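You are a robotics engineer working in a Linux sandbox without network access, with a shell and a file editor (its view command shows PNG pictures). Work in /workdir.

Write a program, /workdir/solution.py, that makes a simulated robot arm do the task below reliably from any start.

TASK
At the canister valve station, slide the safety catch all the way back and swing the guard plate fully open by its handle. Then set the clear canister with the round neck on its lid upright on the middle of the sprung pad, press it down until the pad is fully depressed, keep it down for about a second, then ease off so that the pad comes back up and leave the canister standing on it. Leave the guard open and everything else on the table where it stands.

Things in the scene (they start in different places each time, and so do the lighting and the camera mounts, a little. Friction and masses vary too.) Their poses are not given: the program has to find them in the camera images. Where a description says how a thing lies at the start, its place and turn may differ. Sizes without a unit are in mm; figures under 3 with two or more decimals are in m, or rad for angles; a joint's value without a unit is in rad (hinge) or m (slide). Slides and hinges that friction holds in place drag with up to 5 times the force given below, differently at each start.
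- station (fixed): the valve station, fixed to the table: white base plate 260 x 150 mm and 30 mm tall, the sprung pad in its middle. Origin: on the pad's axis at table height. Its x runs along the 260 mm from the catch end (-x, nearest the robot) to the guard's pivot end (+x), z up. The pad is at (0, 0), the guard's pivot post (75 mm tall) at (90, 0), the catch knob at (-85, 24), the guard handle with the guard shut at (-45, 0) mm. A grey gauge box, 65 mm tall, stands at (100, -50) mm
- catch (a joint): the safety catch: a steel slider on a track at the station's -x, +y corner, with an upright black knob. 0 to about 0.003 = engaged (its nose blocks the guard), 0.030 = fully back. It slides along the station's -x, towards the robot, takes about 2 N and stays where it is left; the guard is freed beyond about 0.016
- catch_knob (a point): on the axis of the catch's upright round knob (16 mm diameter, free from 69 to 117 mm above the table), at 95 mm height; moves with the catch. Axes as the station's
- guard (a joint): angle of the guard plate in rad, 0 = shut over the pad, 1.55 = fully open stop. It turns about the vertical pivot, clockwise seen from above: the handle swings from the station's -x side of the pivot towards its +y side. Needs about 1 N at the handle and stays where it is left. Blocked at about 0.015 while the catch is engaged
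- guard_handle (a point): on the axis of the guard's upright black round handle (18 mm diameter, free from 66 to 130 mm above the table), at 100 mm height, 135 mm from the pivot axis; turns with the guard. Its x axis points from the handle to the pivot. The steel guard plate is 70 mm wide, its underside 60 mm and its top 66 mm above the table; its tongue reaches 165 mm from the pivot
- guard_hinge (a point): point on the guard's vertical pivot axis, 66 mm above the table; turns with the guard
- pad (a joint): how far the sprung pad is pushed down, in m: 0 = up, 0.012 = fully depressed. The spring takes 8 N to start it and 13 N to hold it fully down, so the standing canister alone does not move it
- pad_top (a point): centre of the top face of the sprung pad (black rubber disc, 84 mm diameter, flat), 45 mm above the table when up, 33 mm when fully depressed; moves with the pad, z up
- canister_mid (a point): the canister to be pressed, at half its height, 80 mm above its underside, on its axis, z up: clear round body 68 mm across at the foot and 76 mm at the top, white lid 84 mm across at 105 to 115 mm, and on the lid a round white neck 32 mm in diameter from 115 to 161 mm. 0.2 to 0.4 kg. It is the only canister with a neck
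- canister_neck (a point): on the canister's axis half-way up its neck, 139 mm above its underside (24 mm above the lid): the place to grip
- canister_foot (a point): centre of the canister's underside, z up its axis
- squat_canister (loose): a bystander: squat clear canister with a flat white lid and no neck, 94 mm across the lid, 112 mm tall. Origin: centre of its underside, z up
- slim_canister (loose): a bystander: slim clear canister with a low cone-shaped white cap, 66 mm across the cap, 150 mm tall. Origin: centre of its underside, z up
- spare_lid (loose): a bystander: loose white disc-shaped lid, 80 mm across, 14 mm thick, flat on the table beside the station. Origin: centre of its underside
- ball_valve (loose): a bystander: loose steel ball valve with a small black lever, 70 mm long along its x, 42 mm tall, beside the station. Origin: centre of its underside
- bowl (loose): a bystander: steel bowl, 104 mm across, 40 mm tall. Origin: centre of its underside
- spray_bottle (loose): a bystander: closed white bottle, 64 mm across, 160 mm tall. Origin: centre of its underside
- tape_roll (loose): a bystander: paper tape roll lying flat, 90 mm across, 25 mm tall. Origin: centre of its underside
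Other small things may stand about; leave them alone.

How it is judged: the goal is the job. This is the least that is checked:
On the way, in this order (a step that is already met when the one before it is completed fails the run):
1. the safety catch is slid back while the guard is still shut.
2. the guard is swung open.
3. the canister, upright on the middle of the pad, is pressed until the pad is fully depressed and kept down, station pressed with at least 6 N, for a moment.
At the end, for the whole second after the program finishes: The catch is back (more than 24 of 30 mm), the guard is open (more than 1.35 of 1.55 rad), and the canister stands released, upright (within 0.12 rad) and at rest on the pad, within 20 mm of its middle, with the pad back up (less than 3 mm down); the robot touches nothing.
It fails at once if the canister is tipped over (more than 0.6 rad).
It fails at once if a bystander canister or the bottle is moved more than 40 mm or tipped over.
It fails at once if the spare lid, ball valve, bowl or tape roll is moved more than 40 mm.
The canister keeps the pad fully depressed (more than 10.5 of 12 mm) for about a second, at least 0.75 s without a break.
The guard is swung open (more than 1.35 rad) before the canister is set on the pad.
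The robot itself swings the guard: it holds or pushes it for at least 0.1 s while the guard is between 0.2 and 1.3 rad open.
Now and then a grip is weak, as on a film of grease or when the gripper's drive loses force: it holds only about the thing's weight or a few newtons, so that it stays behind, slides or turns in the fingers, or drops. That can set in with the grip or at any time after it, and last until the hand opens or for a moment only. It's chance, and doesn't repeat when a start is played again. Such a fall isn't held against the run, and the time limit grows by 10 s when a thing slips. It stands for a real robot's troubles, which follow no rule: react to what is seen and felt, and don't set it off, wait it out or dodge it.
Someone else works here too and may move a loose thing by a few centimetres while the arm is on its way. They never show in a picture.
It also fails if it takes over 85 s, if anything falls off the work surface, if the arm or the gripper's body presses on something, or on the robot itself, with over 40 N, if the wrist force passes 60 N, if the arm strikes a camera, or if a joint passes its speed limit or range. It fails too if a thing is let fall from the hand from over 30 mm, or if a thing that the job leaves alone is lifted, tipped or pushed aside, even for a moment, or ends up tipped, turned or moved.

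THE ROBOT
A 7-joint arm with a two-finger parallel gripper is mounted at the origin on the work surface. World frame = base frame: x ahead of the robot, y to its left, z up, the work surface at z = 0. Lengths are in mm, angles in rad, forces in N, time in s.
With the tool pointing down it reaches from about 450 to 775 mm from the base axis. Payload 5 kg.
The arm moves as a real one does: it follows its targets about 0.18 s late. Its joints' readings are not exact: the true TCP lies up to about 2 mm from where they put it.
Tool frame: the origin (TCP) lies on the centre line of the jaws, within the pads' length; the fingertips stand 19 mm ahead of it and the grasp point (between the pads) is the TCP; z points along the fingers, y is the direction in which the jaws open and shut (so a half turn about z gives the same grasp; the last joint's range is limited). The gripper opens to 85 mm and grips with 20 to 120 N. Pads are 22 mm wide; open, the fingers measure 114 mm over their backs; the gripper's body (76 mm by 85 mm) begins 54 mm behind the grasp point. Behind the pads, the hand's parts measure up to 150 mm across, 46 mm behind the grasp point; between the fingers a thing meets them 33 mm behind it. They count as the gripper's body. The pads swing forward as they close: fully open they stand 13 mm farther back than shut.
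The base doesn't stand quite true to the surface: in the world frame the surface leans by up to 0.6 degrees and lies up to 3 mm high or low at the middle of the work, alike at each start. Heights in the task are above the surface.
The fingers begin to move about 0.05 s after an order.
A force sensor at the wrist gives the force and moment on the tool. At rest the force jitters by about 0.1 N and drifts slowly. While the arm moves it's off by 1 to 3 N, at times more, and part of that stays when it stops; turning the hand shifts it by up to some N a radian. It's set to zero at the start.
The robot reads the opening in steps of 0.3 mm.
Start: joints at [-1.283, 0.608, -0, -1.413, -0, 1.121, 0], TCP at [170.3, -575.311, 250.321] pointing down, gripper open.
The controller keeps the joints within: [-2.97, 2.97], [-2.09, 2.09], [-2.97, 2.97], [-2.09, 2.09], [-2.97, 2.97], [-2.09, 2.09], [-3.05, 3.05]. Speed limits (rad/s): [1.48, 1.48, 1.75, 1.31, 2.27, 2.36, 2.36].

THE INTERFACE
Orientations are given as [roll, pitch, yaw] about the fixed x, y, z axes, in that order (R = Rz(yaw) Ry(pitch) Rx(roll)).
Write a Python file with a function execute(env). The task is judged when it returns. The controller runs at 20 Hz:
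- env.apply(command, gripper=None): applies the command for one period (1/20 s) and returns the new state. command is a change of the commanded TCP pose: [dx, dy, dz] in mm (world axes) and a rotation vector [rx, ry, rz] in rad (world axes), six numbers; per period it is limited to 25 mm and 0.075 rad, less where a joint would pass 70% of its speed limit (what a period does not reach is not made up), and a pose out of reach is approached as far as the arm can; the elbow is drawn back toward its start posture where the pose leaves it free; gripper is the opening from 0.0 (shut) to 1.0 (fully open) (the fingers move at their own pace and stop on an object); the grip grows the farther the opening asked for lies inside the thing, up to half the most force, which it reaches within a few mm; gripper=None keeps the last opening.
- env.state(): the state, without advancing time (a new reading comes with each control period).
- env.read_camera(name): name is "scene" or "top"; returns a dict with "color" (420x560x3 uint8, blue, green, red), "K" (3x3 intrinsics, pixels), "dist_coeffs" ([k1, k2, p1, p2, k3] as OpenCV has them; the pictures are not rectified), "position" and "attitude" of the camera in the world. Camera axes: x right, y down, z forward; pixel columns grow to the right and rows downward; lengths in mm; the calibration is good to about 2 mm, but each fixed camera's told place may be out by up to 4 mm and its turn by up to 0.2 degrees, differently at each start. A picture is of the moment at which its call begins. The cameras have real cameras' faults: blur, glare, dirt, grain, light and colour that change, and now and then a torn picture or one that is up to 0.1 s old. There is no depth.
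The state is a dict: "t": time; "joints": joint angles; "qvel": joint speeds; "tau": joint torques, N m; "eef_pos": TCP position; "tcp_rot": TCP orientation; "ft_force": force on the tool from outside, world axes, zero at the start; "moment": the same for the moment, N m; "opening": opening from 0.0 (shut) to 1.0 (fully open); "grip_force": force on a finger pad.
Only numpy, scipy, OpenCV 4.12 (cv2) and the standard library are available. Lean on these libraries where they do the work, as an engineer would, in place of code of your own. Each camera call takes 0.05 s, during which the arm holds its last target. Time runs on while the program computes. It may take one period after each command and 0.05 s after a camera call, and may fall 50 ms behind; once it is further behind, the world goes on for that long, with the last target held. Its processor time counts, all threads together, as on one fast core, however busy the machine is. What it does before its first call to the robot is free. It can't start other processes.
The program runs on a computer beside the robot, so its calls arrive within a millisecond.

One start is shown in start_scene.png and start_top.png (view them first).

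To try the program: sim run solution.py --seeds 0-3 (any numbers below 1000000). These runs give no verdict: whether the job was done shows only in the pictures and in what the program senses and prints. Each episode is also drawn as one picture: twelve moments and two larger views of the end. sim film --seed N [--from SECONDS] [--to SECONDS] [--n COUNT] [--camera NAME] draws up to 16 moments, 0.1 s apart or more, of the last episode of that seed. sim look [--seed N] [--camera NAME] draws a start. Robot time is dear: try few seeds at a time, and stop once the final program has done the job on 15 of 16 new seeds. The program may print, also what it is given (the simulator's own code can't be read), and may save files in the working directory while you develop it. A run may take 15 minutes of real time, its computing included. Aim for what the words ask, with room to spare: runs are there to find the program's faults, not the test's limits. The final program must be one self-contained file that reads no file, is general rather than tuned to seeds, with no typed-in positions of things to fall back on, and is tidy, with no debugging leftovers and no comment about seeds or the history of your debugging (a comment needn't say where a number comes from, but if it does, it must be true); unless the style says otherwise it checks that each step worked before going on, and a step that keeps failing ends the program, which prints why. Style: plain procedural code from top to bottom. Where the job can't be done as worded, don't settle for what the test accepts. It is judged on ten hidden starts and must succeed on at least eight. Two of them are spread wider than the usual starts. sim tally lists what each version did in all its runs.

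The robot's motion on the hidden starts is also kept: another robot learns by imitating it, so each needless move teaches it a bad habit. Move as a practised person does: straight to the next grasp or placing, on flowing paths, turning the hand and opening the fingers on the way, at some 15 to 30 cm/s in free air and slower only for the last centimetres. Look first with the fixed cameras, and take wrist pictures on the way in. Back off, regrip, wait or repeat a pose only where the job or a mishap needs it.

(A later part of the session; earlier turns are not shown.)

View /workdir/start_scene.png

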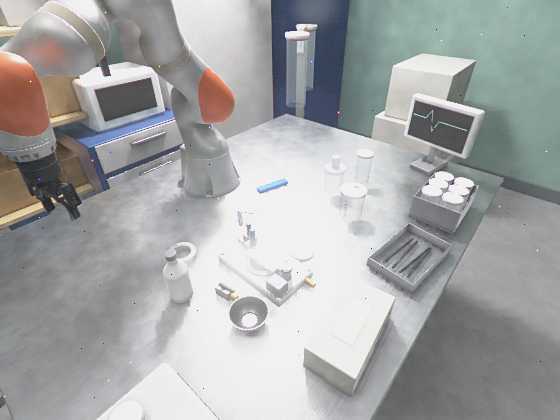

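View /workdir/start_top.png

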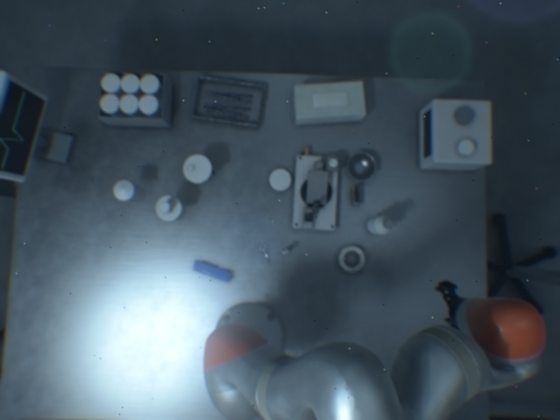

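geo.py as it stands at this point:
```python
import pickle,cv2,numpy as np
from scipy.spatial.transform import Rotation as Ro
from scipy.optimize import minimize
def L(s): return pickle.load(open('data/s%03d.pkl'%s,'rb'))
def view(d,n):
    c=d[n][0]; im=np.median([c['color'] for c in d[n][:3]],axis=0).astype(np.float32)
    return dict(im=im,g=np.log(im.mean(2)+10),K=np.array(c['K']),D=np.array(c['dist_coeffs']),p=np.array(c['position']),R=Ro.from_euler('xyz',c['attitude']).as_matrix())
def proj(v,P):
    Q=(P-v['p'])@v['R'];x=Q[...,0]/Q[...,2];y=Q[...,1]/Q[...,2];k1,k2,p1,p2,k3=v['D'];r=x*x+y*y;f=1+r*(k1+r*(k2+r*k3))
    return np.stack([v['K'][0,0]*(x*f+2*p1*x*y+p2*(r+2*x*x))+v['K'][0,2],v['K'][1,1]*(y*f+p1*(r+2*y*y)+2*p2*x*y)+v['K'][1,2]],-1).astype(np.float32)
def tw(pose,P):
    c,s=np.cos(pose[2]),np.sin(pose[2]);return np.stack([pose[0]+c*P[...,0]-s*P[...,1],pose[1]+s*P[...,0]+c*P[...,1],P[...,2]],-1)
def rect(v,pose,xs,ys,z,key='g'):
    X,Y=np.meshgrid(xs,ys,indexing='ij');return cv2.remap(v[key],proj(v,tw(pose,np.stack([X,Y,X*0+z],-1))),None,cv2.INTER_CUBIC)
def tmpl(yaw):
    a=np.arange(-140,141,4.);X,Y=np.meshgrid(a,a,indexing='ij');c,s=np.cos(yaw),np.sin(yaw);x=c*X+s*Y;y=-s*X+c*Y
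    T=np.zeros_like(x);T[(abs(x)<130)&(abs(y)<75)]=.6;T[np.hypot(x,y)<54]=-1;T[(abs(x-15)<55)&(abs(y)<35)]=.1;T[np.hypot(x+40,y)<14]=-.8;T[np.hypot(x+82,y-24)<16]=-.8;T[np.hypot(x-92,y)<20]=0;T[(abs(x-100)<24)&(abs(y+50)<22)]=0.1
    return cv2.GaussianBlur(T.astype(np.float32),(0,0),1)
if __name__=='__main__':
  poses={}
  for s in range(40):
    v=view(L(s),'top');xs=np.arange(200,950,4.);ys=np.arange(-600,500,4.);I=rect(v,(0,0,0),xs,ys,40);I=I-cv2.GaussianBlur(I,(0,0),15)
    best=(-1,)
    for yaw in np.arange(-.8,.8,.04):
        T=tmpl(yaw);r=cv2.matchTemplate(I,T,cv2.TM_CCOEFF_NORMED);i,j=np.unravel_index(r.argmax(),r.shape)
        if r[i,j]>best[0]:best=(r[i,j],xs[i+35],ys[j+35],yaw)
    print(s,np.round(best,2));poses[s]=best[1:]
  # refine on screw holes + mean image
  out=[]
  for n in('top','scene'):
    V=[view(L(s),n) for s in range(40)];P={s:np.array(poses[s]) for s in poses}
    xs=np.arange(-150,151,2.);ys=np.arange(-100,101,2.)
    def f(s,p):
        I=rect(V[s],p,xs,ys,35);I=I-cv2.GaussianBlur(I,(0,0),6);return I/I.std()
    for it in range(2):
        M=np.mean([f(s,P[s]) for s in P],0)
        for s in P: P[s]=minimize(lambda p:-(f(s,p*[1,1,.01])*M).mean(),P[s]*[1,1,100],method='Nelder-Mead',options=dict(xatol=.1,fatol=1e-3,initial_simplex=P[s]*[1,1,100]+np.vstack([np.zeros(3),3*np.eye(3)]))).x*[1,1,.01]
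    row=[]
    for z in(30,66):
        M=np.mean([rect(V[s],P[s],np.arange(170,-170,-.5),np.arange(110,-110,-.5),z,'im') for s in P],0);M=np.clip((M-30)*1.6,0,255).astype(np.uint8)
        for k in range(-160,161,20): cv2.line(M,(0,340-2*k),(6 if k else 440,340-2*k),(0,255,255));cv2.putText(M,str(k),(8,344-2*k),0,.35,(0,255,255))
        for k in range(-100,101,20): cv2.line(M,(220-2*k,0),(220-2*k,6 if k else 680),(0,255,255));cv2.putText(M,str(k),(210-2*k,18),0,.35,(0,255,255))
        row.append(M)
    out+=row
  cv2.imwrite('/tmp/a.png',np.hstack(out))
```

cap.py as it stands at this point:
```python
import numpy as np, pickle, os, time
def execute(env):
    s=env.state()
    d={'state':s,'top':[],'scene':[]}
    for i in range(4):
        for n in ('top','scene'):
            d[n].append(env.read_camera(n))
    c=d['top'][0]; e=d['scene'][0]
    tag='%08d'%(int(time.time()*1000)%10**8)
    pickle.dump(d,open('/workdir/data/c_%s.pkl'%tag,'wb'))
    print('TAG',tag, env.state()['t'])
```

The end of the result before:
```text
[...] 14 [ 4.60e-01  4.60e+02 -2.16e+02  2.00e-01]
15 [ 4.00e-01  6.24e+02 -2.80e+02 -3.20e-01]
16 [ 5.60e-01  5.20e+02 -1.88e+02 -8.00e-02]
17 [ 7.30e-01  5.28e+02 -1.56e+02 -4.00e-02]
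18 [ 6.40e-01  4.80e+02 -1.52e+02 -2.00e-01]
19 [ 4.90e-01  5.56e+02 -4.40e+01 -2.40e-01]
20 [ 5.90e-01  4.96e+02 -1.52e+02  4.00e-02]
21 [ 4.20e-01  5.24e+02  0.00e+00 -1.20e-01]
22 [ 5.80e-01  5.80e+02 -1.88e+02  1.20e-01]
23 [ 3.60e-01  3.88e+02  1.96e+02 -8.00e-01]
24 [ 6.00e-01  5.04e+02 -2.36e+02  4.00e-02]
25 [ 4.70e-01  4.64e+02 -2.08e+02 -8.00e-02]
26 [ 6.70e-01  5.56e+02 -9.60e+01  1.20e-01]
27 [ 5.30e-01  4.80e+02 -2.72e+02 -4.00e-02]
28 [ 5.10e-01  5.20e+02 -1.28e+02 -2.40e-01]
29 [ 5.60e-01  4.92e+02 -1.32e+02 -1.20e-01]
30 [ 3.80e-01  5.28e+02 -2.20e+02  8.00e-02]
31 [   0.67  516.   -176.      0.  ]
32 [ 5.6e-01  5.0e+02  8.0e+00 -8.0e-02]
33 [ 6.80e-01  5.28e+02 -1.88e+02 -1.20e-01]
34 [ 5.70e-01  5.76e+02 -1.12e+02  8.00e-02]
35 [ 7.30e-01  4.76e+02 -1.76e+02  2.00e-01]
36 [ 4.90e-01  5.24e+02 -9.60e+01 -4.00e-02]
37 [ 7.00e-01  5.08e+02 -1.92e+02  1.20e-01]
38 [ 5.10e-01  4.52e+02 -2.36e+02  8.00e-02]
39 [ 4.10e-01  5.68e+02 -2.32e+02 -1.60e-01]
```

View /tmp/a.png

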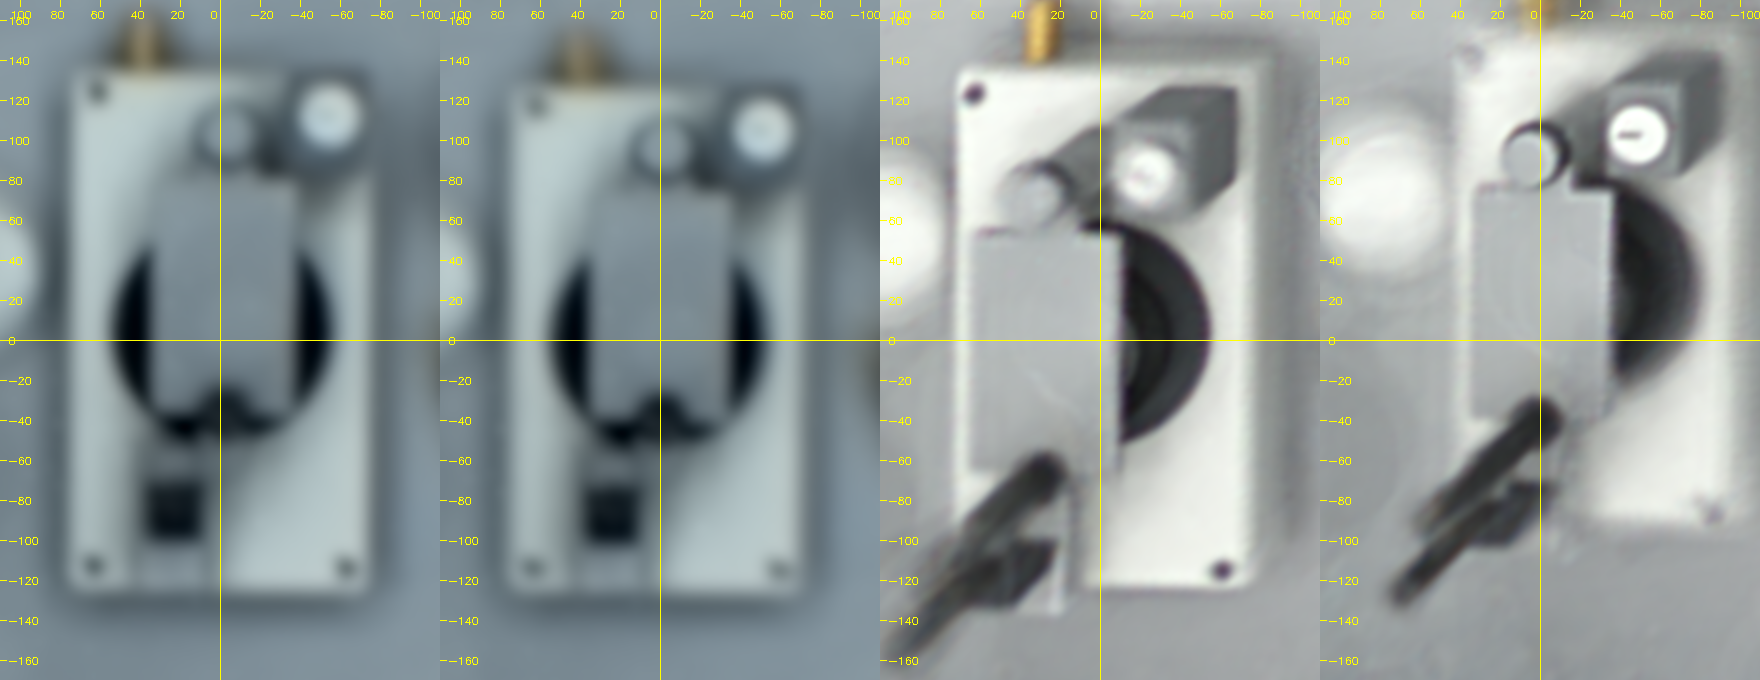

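```bash
cd /workdir; cat > vis.py <<'E'
import itertools

import cv2
import numpy as np
from scipy.spatial.transform import Rotation

cv2.setNumThreads(1)

CAMERAS = ("top", "scene")
EDGE_BLUR = {"top": 1.0, "scene": 0.8}        # pixels

KNOB = np.array([-85.0, 24.0])
PIVOT = np.array([90.0, 0.0])
HANDLE_ARM = 135.0
CATCH_TRAVEL = 30.0
GUARD_OPEN = 1.55

# ---------------------------------------------------------------- shapes

def turn(points, angle):
    """Points (..., 2 or 3) turned about the vertical."""
    points = np.array(points, float)
    c, s = np.cos(angle), np.sin(angle)
    points[..., :2] = points[..., :2] @ np.array([[c, s], [-s, c]])
    return points


def to_world(pose, points):
    """Points given in the frame of a thing at pose (x, y, yaw)."""
    points = turn(points, pose[2])
    points[..., :2] += pose[:2]
    return points


def cylinder(x, y, radius, low, high):
    a = np.linspace(0, 2 * np.pi, 32, endpoint=False)
    return np.vstack([np.c_[x + radius * np.cos(a), y + radius * np.sin(a), np.full(32, z)]
                      for z in (low, high)])


def box(xs, ys, zs):
    return np.array(list(itertools.product(xs, ys, zs)), float)


def station_parts(catch=0.0, guard=0.0):
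    """Convex parts, hindmost first: (corners, tone, weight). Tone is 1 for white, -1 for black."""
    def swung(corners):
        return turn(corners - [*PIVOT, 0], -guard) + [*PIVOT, 0]
    x, y = KNOB[0] - catch, KNOB[1]
    screws = [(cylinder(sx, sy, 5, 30, 32), -1, 1.0) for sx in (-118, 118) for sy in (-63, 63)]
    return [(box((-130, 130), (-75, 75), (0, 30)), 0, 0.3),
            (box((-129, 129), (-74, 74), (29,)), 0.3, 0.5),
            *screws,
            (cylinder(0, 0, 54, 30, 34), -1, 1.5),
            (box((-130, -66), (5, 43), (30, 55)), 0, 0.0),
            (box((x - 14, x + 14), (y - 13, y + 13), (57, 69)), -1, 1.0),
            (cylinder(x, y, 8, 69, 117), -1, 1.5),
            (swung(box((-41, 72), (-35, 35), (60, 66))), 0, 0.7),
            (cylinder(*PIVOT, 15, 30, 75), 0, 0.3),
            (swung(cylinder(PIVOT[0] - HANDLE_ARM, 0, 9, 66, 130)), -1, 1.5),
            (box((77, 123), (-70, -30), (30, 65)), -0.3, 0.7),
            (cylinder(100, -50, 15, 66, 66), 1, 1.0)]


CANISTERS = {
    "necked": [(cylinder(0, 0, 42, 106, 114), 0.3, 1.0), (cylinder(0, 0, 16, 115, 161), 0.2, 1.0)],
    "squat": [(cylinder(0, 0, 47, 103, 111), 0.3, 1.0)],
    "slim": [(np.vstack([cylinder(0, 0, 33, 134, 141), [[0, 0, 150]]]), 0.3, 1.0)],
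}
LIDS = {"necked": (42, 110), "squat": (47, 107), "slim": (33, 138)}     # radius, mid height

# ---------------------------------------------------------------- pictures

def make_view(name, shots):
    color = [shot["color"].astype(np.float32) for shot in shots]
    grey = [cv2.cvtColor(c, cv2.COLOR_BGR2GRAY) for c in color]
    grey = [np.log(g * (100 / g.mean()) + 20) for g in grey]
    grey = grey[0] if len(grey) == 1 else np.maximum(np.minimum(grey[0], grey[1]), np.minimum(np.maximum(grey[0], grey[1]), grey[2]))
    grey = cv2.GaussianBlur(grey, (0, 0), EDGE_BLUR[name])
    gx, gy = (cv2.Sobel(grey, cv2.CV_32F, *d, scale=1 / 8) for d in ((1, 0), (0, 1)))
    contrast = np.sqrt(cv2.GaussianBlur(gx * gx + gy * gy, (0, 0), 3)) + 0.008
    shot = shots[0]
    return {"name": name, "grey": grey, "edges": cv2.merge([gx / contrast, gy / contrast]),
            "K": np.array(shot["K"]), "dist": np.array(shot["dist_coeffs"]),
            "position": np.array(shot["position"]),
            "R": Rotation.from_euler("xyz", shot["attitude"]).as_matrix()}


def project(view, points):
    q = ((points - view["position"]) @ view["R"]).astype(np.float32)
    x, y = q[..., 0] / q[..., 2], q[..., 1] / q[..., 2]
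    k1, k2, p1, p2, k3 = map(float, view["dist"])
    (fx, _, cx), (_, fy, cy) = view["K"][:2].tolist()
    r = x * x + y * y
    f = 1 + r * (k1 + r * (k2 + r * k3))
    return np.stack([fx * (x * f + 2 * p1 * x * y + p2 * (r + 2 * x * x)) + cx,
                     fy * (y * f + 2 * p2 * x * y + p1 * (r + 2 * y * y)) + cy], -1)


def outline(view, parts, pose, spacing=2.0):
    """The parts' visible outlines, a row per point: x, y, z in the thing's frame, outward normal in the picture, tone, weight."""
    hidden = np.zeros(view["grey"].shape, np.uint8)
    rows = []
    for corners, tone, weight in reversed(parts):
        pixels = project(view, to_world(pose, corners))
        hull = cv2.convexHull(pixels, returnPoints=False)[:, 0]
        loop = np.r_[hull, hull[0]]
        steps = np.diff(pixels[loop], axis=0)
        lengths = np.hypot(*steps.T) + 1e-6
        along = np.r_[0, np.cumsum(lengths)]
        count = max(int(along[-1] / spacing), 6)
        at = (np.arange(count) + 0.5) * along[-1] / count
        side = np.searchsorted(along, at) - 1
        points = np.stack([np.interp(at, along, c) for c in corners[loop].T], -1)
        normals = steps[side, ::-1] * [1, -1] / lengths[side, None]
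        u, v = np.clip(np.rint(project(view, to_world(pose, points))).astype(int), 0, np.array(hidden.shape[::-1]) - 1).T
        if weight:
            rows.append(np.c_[points, normals, np.full((count, 2), [tone, weight])][hidden[v, u] == 0])
        cv2.fillConvexPoly(hidden, np.rint(pixels[hull] * 16).astype(np.int32), 1, shift=4)
    return np.vstack(rows)


def match(view, model, poses):
    """How well the picture's edges follow the outline, for each of the poses."""
    c, s = np.cos(poses[:, 2:]), np.sin(poses[:, 2:])
    x, y, z, nx, ny, tone, weight = model.T
    points = np.stack(np.broadcast_arrays(poses[:, :1] + c * x - s * y, poses[:, 1:2] + s * x + c * y, z), -1)
    edges = cv2.remap(view["edges"], project(view, points), None, cv2.INTER_LINEAR)
    across = edges[..., 0] * nx + edges[..., 1] * ny
    along = edges[..., 1] * nx - edges[..., 0] * ny
    return ((1 - abs(tone)) * abs(across) - tone * across - 0.7 * abs(along)) @ weight / weight.sum()


def fit(view, parts, pose, reach, turning=0.0):
    """Best pose within about reach (mm) and turning (rad) of the given one, and its score."""
    pose = np.array(pose, float)
    step = 3.0
    for spacing in (4.0, 2.0, 2.0):
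        model = outline(view, parts, pose, spacing)
        shifts = np.arange(-np.ceil(reach / step), np.ceil(reach / step) + 1) * step
        turns = np.linspace(-turning, turning, 5 if turning else 1)
        poses = pose + np.stack(np.meshgrid(shifts, shifts, turns), -1).reshape(-1, 3)
        scores = match(view, model, poses)
        pose = poses[scores.argmax()]
        reach, step, turning = step * 2 / 3, step / 3, turning / 3
    return pose, scores.max()


def fuse(views, fits, height):
    """Where the sight lines to a point at about this height meet."""
    normal = np.diag([0, 0, 1.0])
    right = np.array([0, 0, float(height)])
    best = max(score for _, score in fits)
    for view, (pose, score) in zip(views, fits):
        point = np.r_[pose[:2], height]
        ray = point - view["position"]
        across = (np.eye(3) - np.outer(ray, ray) / (ray @ ray)) * np.clip(2.5 * score / best - 0.75, 0.01, 1)
        normal += across
        right += across @ point
    return np.linalg.solve(normal, right)[:2]


GRID_STEP = 4.0
GRID = np.stack(np.meshgrid(np.arange(200, 900, GRID_STEP), np.arange(-640, 640, GRID_STEP), indexing="ij"), -1)
IN_REACH = (abs(np.linalg.norm(GRID, axis=-1) - 590) < 230).astype(np.float32)


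def flatten(view, height):
    """The picture as a map of the level plane at this height."""
    return cv2.remap(view["grey"], project(view, np.dstack([GRID, np.full(GRID.shape[:2], height)])), None, cv2.INTER_LINEAR, borderMode=cv2.BORDER_REPLICATE)


def peaks(score, count):
    score = score * IN_REACH
    cells = np.argwhere((score == cv2.dilate(score, np.ones((9, 9)))) & (score > 0))
    return [tuple(c) for c in cells[np.argsort(-score[tuple(cells.T)])[:count]]]


def slopes(plane):
    gx, gy = (cv2.Sobel(plane, cv2.CV_32F, *d, scale=1 / 8) for d in ((0, 1), (1, 0)))
    contrast = np.sqrt(cv2.GaussianBlur(gx * gx + gy * gy, (0, 0), 3)) + 0.008
    return gx / contrast, gy / contrast


def find_station(views):
    parts = station_parts()
    top = views[0]
    plane = flatten(top, 45)
    plane -= cv2.GaussianBlur(plane, (0, 0), 4)
    plane /= np.sqrt(cv2.GaussianBlur(plane * plane, (0, 0), 4)) + 0.03
    yaws = np.arange(-0.9, 0.91, 0.075)
    maps = []
    for yaw in yaws:
        sketch = np.zeros((81, 81), np.float32)
        for corners, tone, _ in parts[1:]:
            cells = turn(corners, yaw)[:, 1::-1] / GRID_STEP + 40
            cv2.fillConvexPoly(sketch, cv2.convexHull(np.rint(cells * 16).astype(np.int32)), float(tone), shift=4)
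        maps.append(cv2.filter2D(plane, -1, cv2.GaussianBlur(sketch, (0, 0), 1) - cv2.GaussianBlur(sketch, (0, 0), 4)))
    maps = np.array(maps)
    guesses = [fit(top, parts, [*GRID[cell], yaws[maps[:, cell[0], cell[1]].argmax()]], 6, 0.06) for cell in peaks(maps.max(0), 3)]
    guess = max(guesses, key=lambda g: g[1])
    fits = [guess, fit(views[1], parts, guess[0], 15, 0.03)]
    yaw = np.average([pose[2] for pose, _ in fits], weights=[max(s, 0.01) ** 2 for _, s in fits])
    return np.r_[fuse(views, fits, 50), yaw], fits, guesses


def find_canisters(views, station):
    found = {}
    local = turn(GRID - station[:2], -station[2])
    free = (abs(local[..., 0]) > 150) | (abs(local[..., 1]) > 95)
    planes = {}
    for kind, (radius, height) in LIDS.items():
        a = np.arange(-14, 15) * GRID_STEP
        x, y = np.meshgrid(a, a, indexing="ij")
        angle = np.arctan2(y, x)
        ring = np.exp(-0.5 * ((np.hypot(x, y) - radius) / 2.5) ** 2)
        ring /= ring.sum()
        rounds = []
        for view in views:
            gx, gy = slopes(flatten(view, height))
            size = np.hypot(gx, gy) + 1e-6
            rounds.append(cv2.filter2D((gx * gx - gy * gy) / size, -1, ring * np.cos(2 * angle))
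                          + cv2.filter2D(2 * gx * gy / size, -1, ring * np.sin(2 * angle)))
        near = [cv2.GaussianBlur(cv2.dilate(r, np.ones((5, 5))), (0, 0), 1) for r in rounds]
        options = []
        for cell in peaks((near[0] + near[1]) * free, 6):
            fits = [fit(view, CANISTERS[kind], [*GRID[cell], 0], 12) for view in views]
            options.append((sum(s for _, s in fits), fuse(views, fits, height), fits))
        found[kind] = options
    def worth(choice):
        apart = all(np.linalg.norm(a[1] - b[1]) > 65 for a, b in itertools.combinations(choice, 2))
        return apart * sum(option[0] for option in choice)
    ch = sorted(itertools.product(*found.values()), key=worth, reverse=True)
    alt = next(c for c in ch if np.linalg.norm(c[0][1] - ch[0][0][1]) > 20)
    return dict(zip(found, ch[0])), worth(ch[0]) - worth(alt)
E
cat > tv.py <<'E'
import pickle,time,sys,glob
from vis import *
np.set_printoptions(precision=2,suppress=True,linewidth=200)
ims={n:[] for n in CAMERAS};R={}
seeds=range(int(sys.argv[1]),int(sys.argv[2]))
for s in seeds:
    d=pickle.load(open('data/s%03d.pkl'%s,'rb'));t=time.process_time()
    V=[make_view(n,d[n][:3]) for n in CAMERAS]
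    st,f,g=find_station(V);t1=time.process_time()
    C,m=find_canisters(V,st);t2=time.process_time()
    n=C['necked']
    print(s,st,'sc',np.array([x[1] for x in g]),'%.2f'%f[1][1],'d',(f[1][0]-f[0][0])*[1,1,57],'rk %.0f'%np.linalg.norm(to_world(st,KNOB-[30,0])),'| can',n[1].round(),'r %.0f'%np.linalg.norm(n[1]),np.array([x[1] for x in n[2]]),(n[2][1][0]-n[2][0][0])[:2],'m %.2f'%m,np.array([C[k][0] for k in('squat','slim')]),'t %.2f %.2f'%(t1-t,t2-t1))
    for i,v in enumerate(V):
        im=cv2.resize(d[v['name']][0]['color'],None,fx=2,fy=2,interpolation=cv2.INTER_CUBIC)
        for parts,pose,col in [(station_parts(),f[i][0],(0,255,0))]+[(CANISTERS[k],C[k][2][i][0],c) for k,c in zip(C,((0,0,255),(255,0,0),(0,200,255)))]:
            for u in project(v,to_world(pose,outline(v,parts,pose)[:,:3])): cv2.circle(im,tuple(np.rint(u*2+.5).astype(int).tolist()),0 if col[1]==255 else 1,col,-1)
        im=(im[240:540,180:760] if i==0 else im[260:620,400:880]).copy();cv2.putText(im,str(s),(5,20),0,.7,(0,255,255),2);ims[v['name']].append(cv2.resize(im,None,fx=.7,fy=.7,interpolation=cv2.INTER_AREA))
for n in ims:
    I=ims[n];w=5
    I+= [I[0]*0]*(-len(I)%w)
    cv2.imwrite('/tmp/%s.png'%n,np.vstack([np.hstack(I[i:i+w]) for i in range(0,len(I),w)]))
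E
OMP_NUM_THREADS=1 OPENBLAS_NUM_THREADS=1 python3 tv.py 0 40
```

View /tmp/scene.png

```text
0 [ 499.   -139.87   -0.24] sc [0.78 0.11 0.15] 0.69 d [-10.     3.    -0.19] rk 403 | can [578. 193.] r 609 [0.92 0.3 ] [-7.67  2.  ] m 0.27 [2.22 1.28] t 0.14 0.10
1 [538.32 -21.26   0.23] sc [0.78 0.22 0.16] 0.84 d [ 5.   -7.    0.38] rk 422 | can [401. 448.] r 601 [0.86 0.96] [ 0. -3.] m 0.98 [2.58 2.69] t 0.12 0.10
2 [ 484.62 -260.72   -0.2 ] sc [0.74 0.15 0.1 ] 0.85 d [-6.33  3.    0.1 ] rk 433 | can [651. 185.] r 677 [0.47 0.67] [-11.67  10.33] m 0.29 [2.44 1.8 ] t 0.14 0.11
3 [ 517.5  -183.72    0.04] sc [0.8  0.17 0.18] 0.85 d [-0.33  2.67  0.19] rk 434 | can [555. 361.] r 662 [0.05 1.05] [ 7.33 16.33] m 0.18 [2.64 1.5 ] t 0.13 0.10
4 [ 543.53 -163.37   -0.21] sc [0.77 0.17 0.16] 0.85 d [-1.33  4.    0.19] rk 451 | can [579. 155.] r 599 [0.98 1.04] [-5.67  9.67] m 0.95 [2.79 2.77] t 0.13 0.11
5 [ 571.75 -137.19   -0.11] sc [0.79 0.14 0.01] 0.63 d [ 0.33 -0.67  0.1 ] rk 471 | can [ 364. -410.] r 548 [0.17 0.48] [20.    6.33] m 0.25 [2.3  2.06] t 0.12 0.10
6 [ 548.2  -177.77   -0.06] sc [0.67 0.13 0.02] 0.81 d [1.33 3.   0.  ] rk 459 | can [418. 437.] r 605 [0.94 1.07] [-0.33  5.  ] m 1.10 [2.7 2.7] t 0.12 0.11
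7 [572.79 -55.87  -0.14] sc [0.67 0.17 0.15] 0.80 d [ 0.67  4.67 -0.19] rk 462 | can [625. 286.] r 687 [0.59 1.1 ] [-0.67  5.  ] m 0.74 [2.86 2.9 ] t 0.13 0.10
8 [ 544.4  -131.      0.15] sc [0.74 0.16 0.16] 0.81 d [ 6.   -0.33  0.1 ] rk 445 | can [393. 327.] r 512 [0.83 0.95] [ 5.67 -8.  ] m 1.31 [2.62 2.45] t 0.13 0.10
9 [ 532.23 -240.93    0.14] sc [0.77 0.18 0.11] 0.76 d [-7.67  3.    0.57] rk 476 | can [ 271. -371.] r 460 [0.89 0.02] [9.67 5.33] m 0.27 [1.97 1.41] t 0.13 0.11
10 [ 547.98 -148.69   -0.17] sc [0.81 0.14 0.27] 0.65 d [3.   3.67 0.38] rk 451 | can [428. 182.] r 465 [0.91 0.71] [-4.33 10.67] m 0.89 [2.71 2.71] t 0.14 0.11
11 [530.29 -84.51  -0.23] sc [0.7  0.16 0.12] 0.80 d [ 0.33 -1.67 -0.47] rk 425 | can [504. 214.] r 548 [0.97 0.81] [-3.33  1.67] m 1.21 [2.5  2.31] t 0.13 0.10
12 [564.81  49.58  -0.16] sc [0.74 0.14 0.17] 0.77 d [ 4.67 -5.33  0.19] rk 464 | can [606. 289.] r 671 [0.77 1.19] [ 2.33 -8.33] m 1.38 [2.87 2.27] t 0.14 0.11
13 [518.76 -58.08  -0.12] sc [0.7  0.05 0.22] 0.76 d [-3.67 -0.67 -0.29] rk 408 | can [496. 282.] r 570 [0.15 0.62] [-7.33  8.  ] m 0.19 [1.54 1.42] t 0.13 0.11
14 [ 460.83 -216.48    0.18] sc [0.67 0.28 0.18] 0.85 d [0.   1.33 0.19] rk 404 | can [514. 233.] r 565 [0.88 1.24] [-3.    2.33] m 1.26 [2.93 2.78] t 0.14 0.11
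15 [ 581.75 -108.7    -0.23] sc [0.62 0.27 0.14] 0.85 d [ 1.33 -1.67  0.1 ] rk 479 | can [553. 243.] r 604 [0.81 1.23] [-0.33 -1.  ] m 1.45 [2.9  2.89] t 0.15 0.11
16 [ 526.6  -186.77   -0.08] sc [0.75 0.13 0.14] 0.78 d [5.   5.33 0.29] rk 442 | can [620. 277.] r 679 [1.   1.14] [4.   5.67] m 1.46 [2.95 2.87] t 0.13 0.10
17 [ 532.28 -158.38   -0.06] sc [0.81 0.23 0.09] 0.66 d [ 7.   -5.33 -0.1 ] rk 438 | can [470. 200.] r 511 [0.74 0.34] [-2.    4.33] m 0.49 [1.34 1.64] t 0.13 0.10
18 [ 488.15 -154.04   -0.21] sc [0.74 0.14 0.14] 0.79 d [ 5.   -1.   -0.29] rk 395 | can [411. 235.] r 474 [0.91 1.08] [4.   0.67] m 0.98 [2.62 2.81] t 0.12 0.10
19 [556.1  -47.17  -0.22] sc [0.74 0.23 0.19] 0.75 d [-4.33 -0.67  0.1 ] rk 449 | can [479. 256.] r 543 [0.94 1.19] [-7.    2.67] m 1.39 [2.77 2.9 ] t 0.13 0.10
20 [ 500.3  -152.29    0.01] sc [0.72 0.18 0.12] 0.81 d [ 2.67  2.   -0.38] rk 406 | can [512. 209.] r 553 [0.95 0.98] [1.   0.33] m 1.27 [2.62 2.68] t 0.13 0.10
21 [526.7   -4.88  -0.2 ] sc [0.67 0.14 0.14] 0.67 d [-5.33 -0.33 -0.19] rk 421 | can [635. 273.] r 691 [0.13 1.07] [-12.67   6.33] m 0.22 [2.76 2.38] t 0.12 0.10
22 [ 581.32 -186.03    0.07] sc [0.73 0.13 0.06] 0.88 d [-1.    4.67 -0.09] rk 495 | can [653. 275.] r 708 [0.26 1.08] [-4.67  6.  ] m 0.35 [2.54 1.83] t 0.13 0.10
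23 [ 555.49 -145.71   -0.19] sc [0.59 0.18 0.21] 0.81 d [0.   4.67 0.47] rk 458 | can [458. 433.] r 630 [0.9  1.22] [-3.33  4.  ] m 1.20 [2.92 2.72] t 0.12 0.10
24 [ 508.93 -238.14    0.01] sc [0.77 0.17 0.05] 0.82 d [ 4.   -5.67  0.  ] rk 449 | can [ 320. -362.] r 483 [0.9  0.11] [ 5. -1.] m 0.10 [1.6  1.51] t 0.13 0.10
25 [ 466.92 -207.49   -0.06] sc [0.71 0.24 0.19] 0.83 d [ 4.67 -4.33 -0.47] rk 395 | can [427. 448.] r 619 [0.93 1.19] [ 6.67 -5.67] m 1.11 [2.91 2.14] t 0.12 0.10
26 [559.78 -94.87   0.11] sc [0.78 0.13 0.11] 0.87 d [5.67 3.33 0.47] rk 451 | can [409. 299.] r 507 [0.97 1.11] [1.67 4.67] m 1.10 [2.8  2.77] t 0.12 0.10
27 [ 483.53 -271.18   -0.08] sc [0.65 0.2  0.18] 0.77 d [-1.    5.33  0.38] rk 441 | can [369. 238.] r 439 [0.74 1.15] [-1.    2.67] m 0.91 [2.61 2.46] t 0.12 0.10
28 [ 525.32 -129.69   -0.23] sc [0.72 0.23 0.17] 0.81 d [ 3.33 -0.33 -0.29] rk 426 | can [608. 179.] r 633 [0.64 1.14] [ 2.67 -2.  ] m 0.82 [2.75 2.3 ] t 0.12 0.10
29 [ 494.86 -130.3    -0.12] sc [0.76 0.17 0.1 ] 0.78 d [ 6.33 -2.33 -0.38] rk 395 | can [695. 165.] r 714 [0.21 0.89] [7.33 3.  ] m 0.09 [2.39 1.6 ] t 0.12 0.10
30 [ 533.49 -219.75    0.04] sc [0.66 0.2  0.16] 0.78 d [ 5.    1.   -0.09] rk 463 | can [541. 160.] r 564 [0.7  1.15] [ 5.   -1.33] m 1.19 [2.82 2.77] t 0.12 0.10
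31 [ 516.25 -178.65   -0.01] sc [0.76 0.14 0.17] 0.88 d [-9.67  1.33 -0.19] rk 430 | can [576. 245.] r 626 [0.94 0.92] [-13.33   6.  ] m 0.96 [2.67 2.76] t 0.12 0.09
32 [503.53   5.86  -0.09] sc [0.73 0.29 0.12] 0.80 d [-2.   -5.   -0.38] rk 393 | can [ 341. -337.] r 479 [0.95 0.06] [17.33  4.67] m 0.28 [1.29 1.26] t 0.12 0.10
33 [ 533.38 -189.36   -0.12] sc [0.8  0.21 0.27] 0.64 d [ 1.67  0.33 -0.09] rk 449 | can [631. 269.] r 686 [0.98 0.9 ] [-3.  6.] m 0.77 [2.64 2.62] t 0.12 0.09
34 [ 579.19 -108.95    0.08] sc [0.74 0.21 0.14] 0.87 d [0.33 4.   0.19] rk 472 | can [443. 392.] r 591 [0.96 1.21] [-2.33  4.67] m 1.22 [2.87 2.85] t 0.12 0.09
35 [ 479.76 -174.4     0.23] sc [0.81 0.17 0.11] 0.88 d [ 0.33 -3.    0.19] rk 403 | can [637. 239.] r 681 [0.99 0.93] [-1.33 -2.  ] m 1.37 [2.7  2.79] t 0.12 0.10
36 [532.08 -94.59  -0.05] sc [0.68 0.26 0.18] 0.75 d [ 4.    3.67 -0.66] rk 423 | can [563. 363.] r 670 [0.89 1.24] [2.67 1.67] m 1.12 [2.9  2.55] t 0.12 0.10
37 [ 512.3  -191.62    0.1 ] sc [0.83 0.16 0.15] 0.78 d [ 4.33  2.33 -0.19] rk 434 | can [526. 277.] r 594 [0.73 0.52] [1.33 8.33] m 0.25 [2.16 1.54] t 0.12 0.10
38 [ 454.32 -239.53    0.07] sc [0.67 0.26 0.18] 0.87 d [-2.67 -5.67  0.09] rk 405 | can [520. 186.] r 552 [0.79 1.2 ] [-3.33 -8.  ] m 1.11 [2.87 2.61] t 0.12 0.10
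39 [512.65 -71.69  -0.1 ] sc [0.59 0.24 0.13] 0.81 d [ 5.    5.   -0.19] rk 402 | can [526. 357.] r 635 [0.91 1.24] [5. 1.] m 1.42 [3.   2.54] t 0.11 0.09
```

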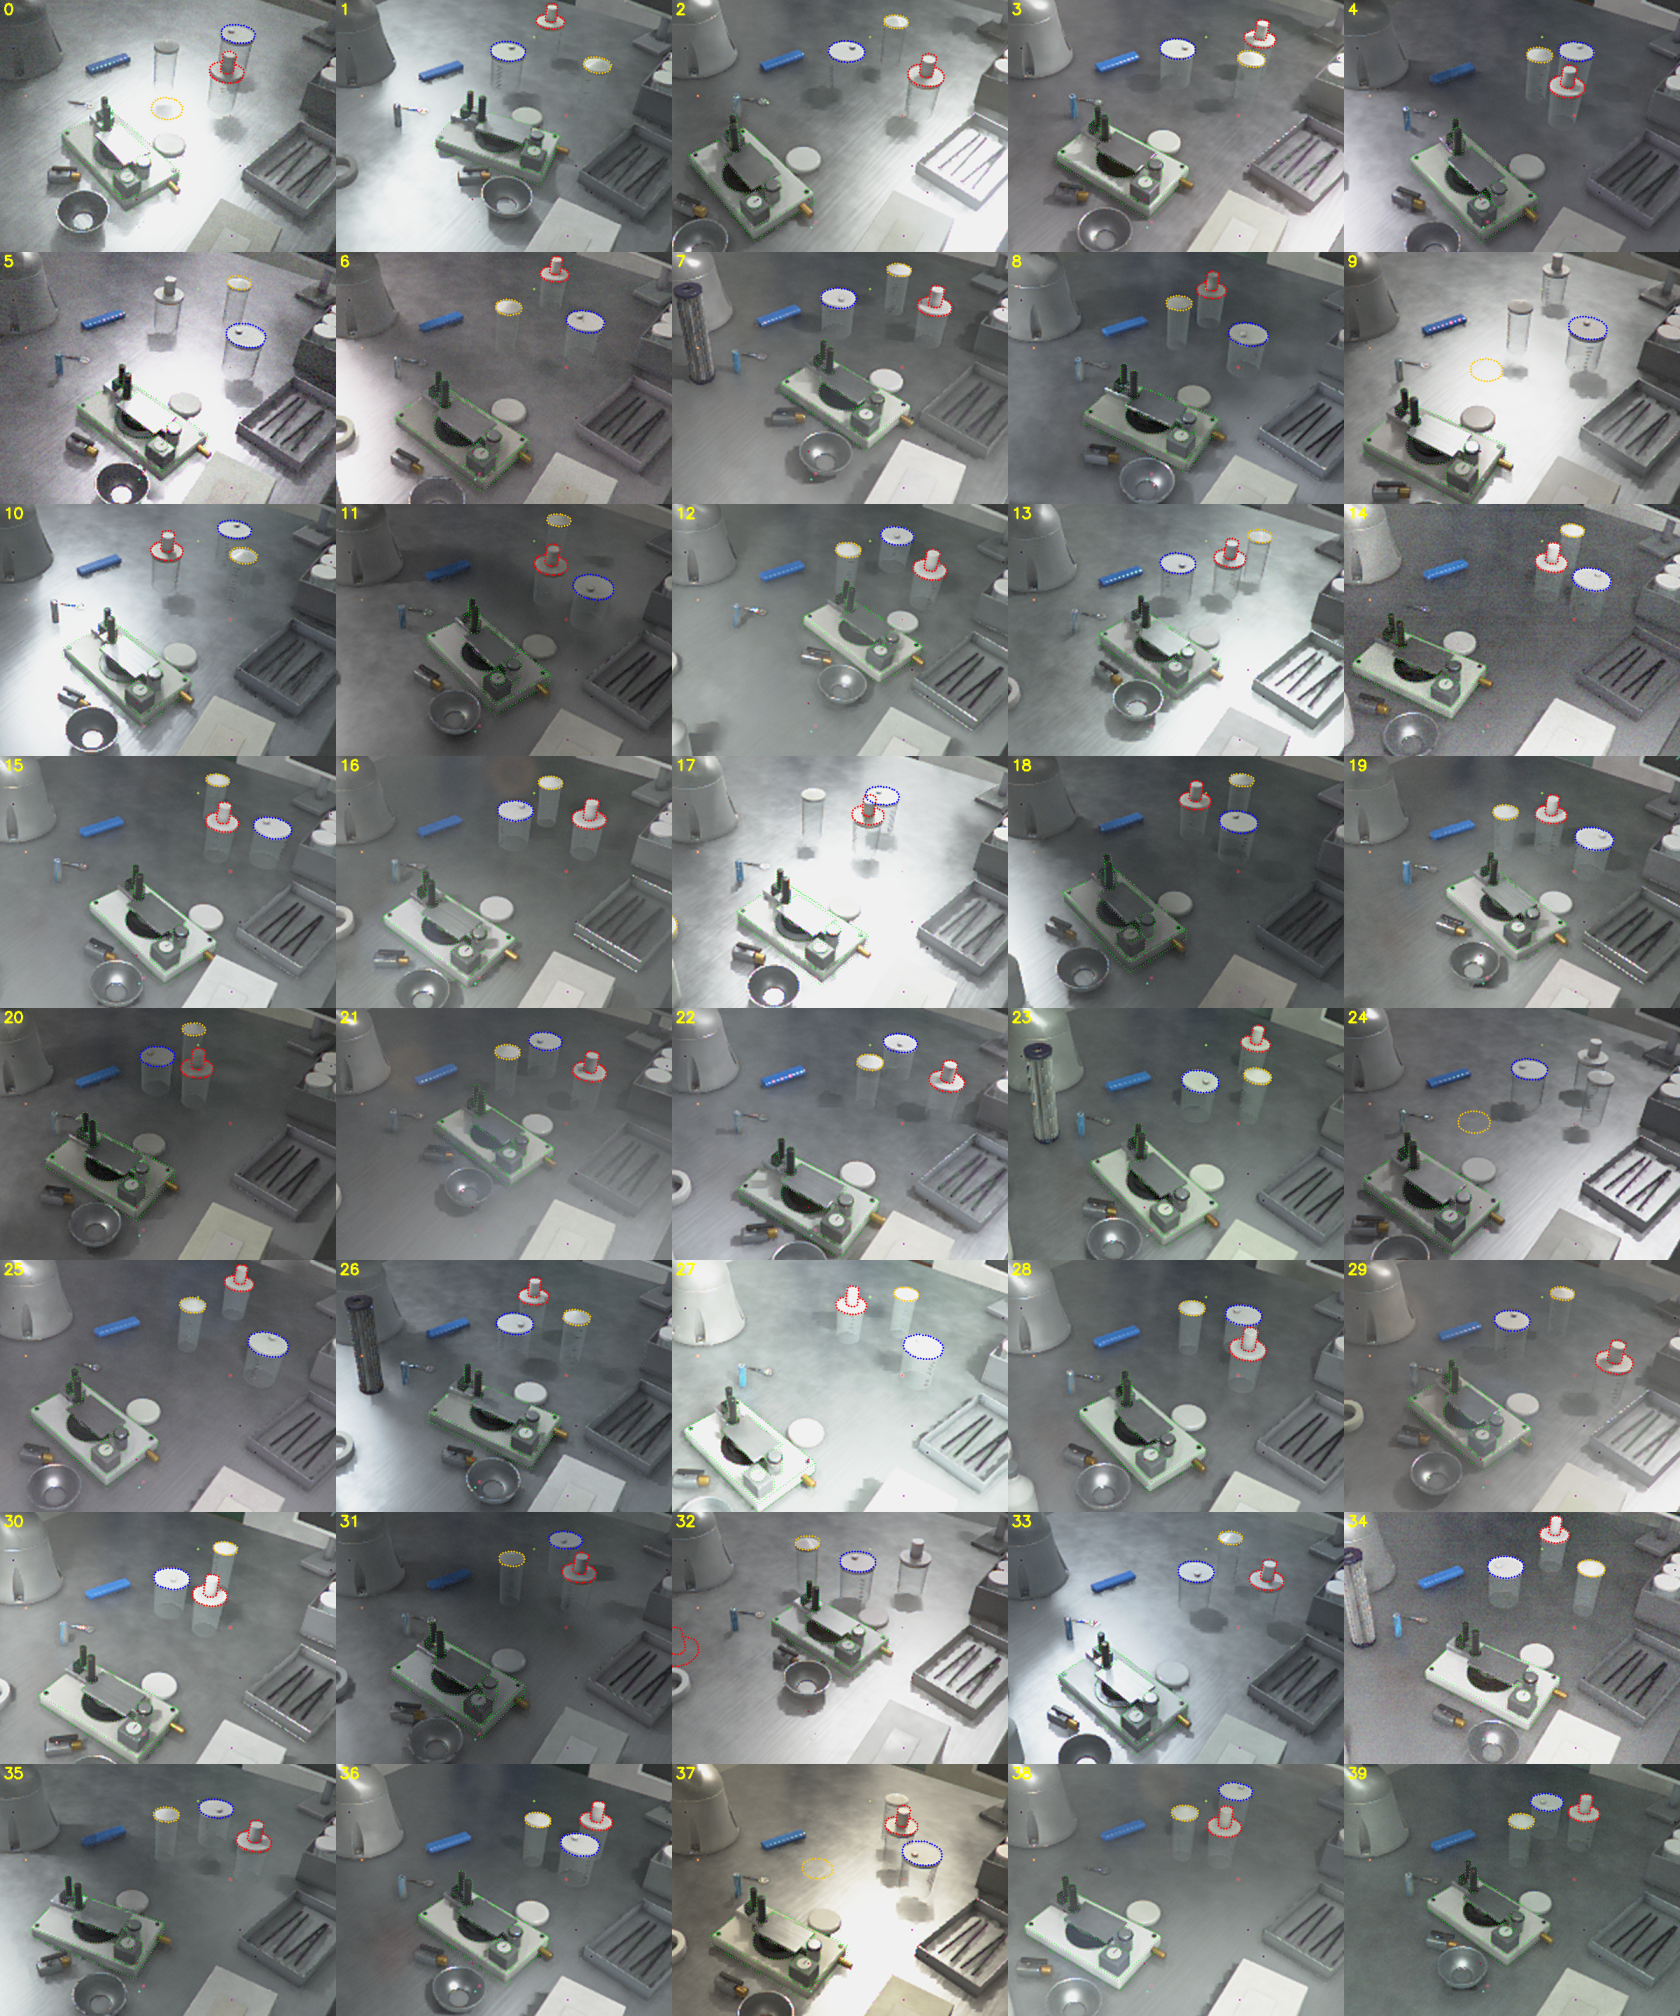

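```bash
cd /workdir; sed -i 's/range(4)/range(3)/' cap.py; sim run cap.py --seeds 40-119 > cap.log; python3 - <<'E'
import re,os,glob
t=open('cap.log').read()
for s,g in re.findall(r'seed (\d+):.*?TAG (\d+)',t,re.S): os.rename('data/c_%s.pkl'%g,'data/s%03d.pkl'%int(s))
from geo import *
rows=[]
for s,p in ((5,(390,250)),(9,(420,430)),(24,(540,330)),(32,(570,300)),(0,(578,193)),(17,(470,200)),(37,(526,277)),(13,(496,282))):
    r=[]
    for n in('scene','top'):
        v=view(L(s),n);u=proj(v,np.array([*p,110.])).astype(int);r.append(cv2.resize(v['im'][u[1]-30:u[1]+35,u[0]-35:u[0]+35].astype(np.uint8),None,fx=6,fy=6,interpolation=cv2.INTER_CUBIC))
    rows.append(np.hstack(r))
cv2.imwrite('/tmp/a.png',np.vstack([np.hstack(rows[i:i+2]) for i in range(0,8,2)]))
E
ls data | wc -l
```

View /tmp/a.png

```text
120
```

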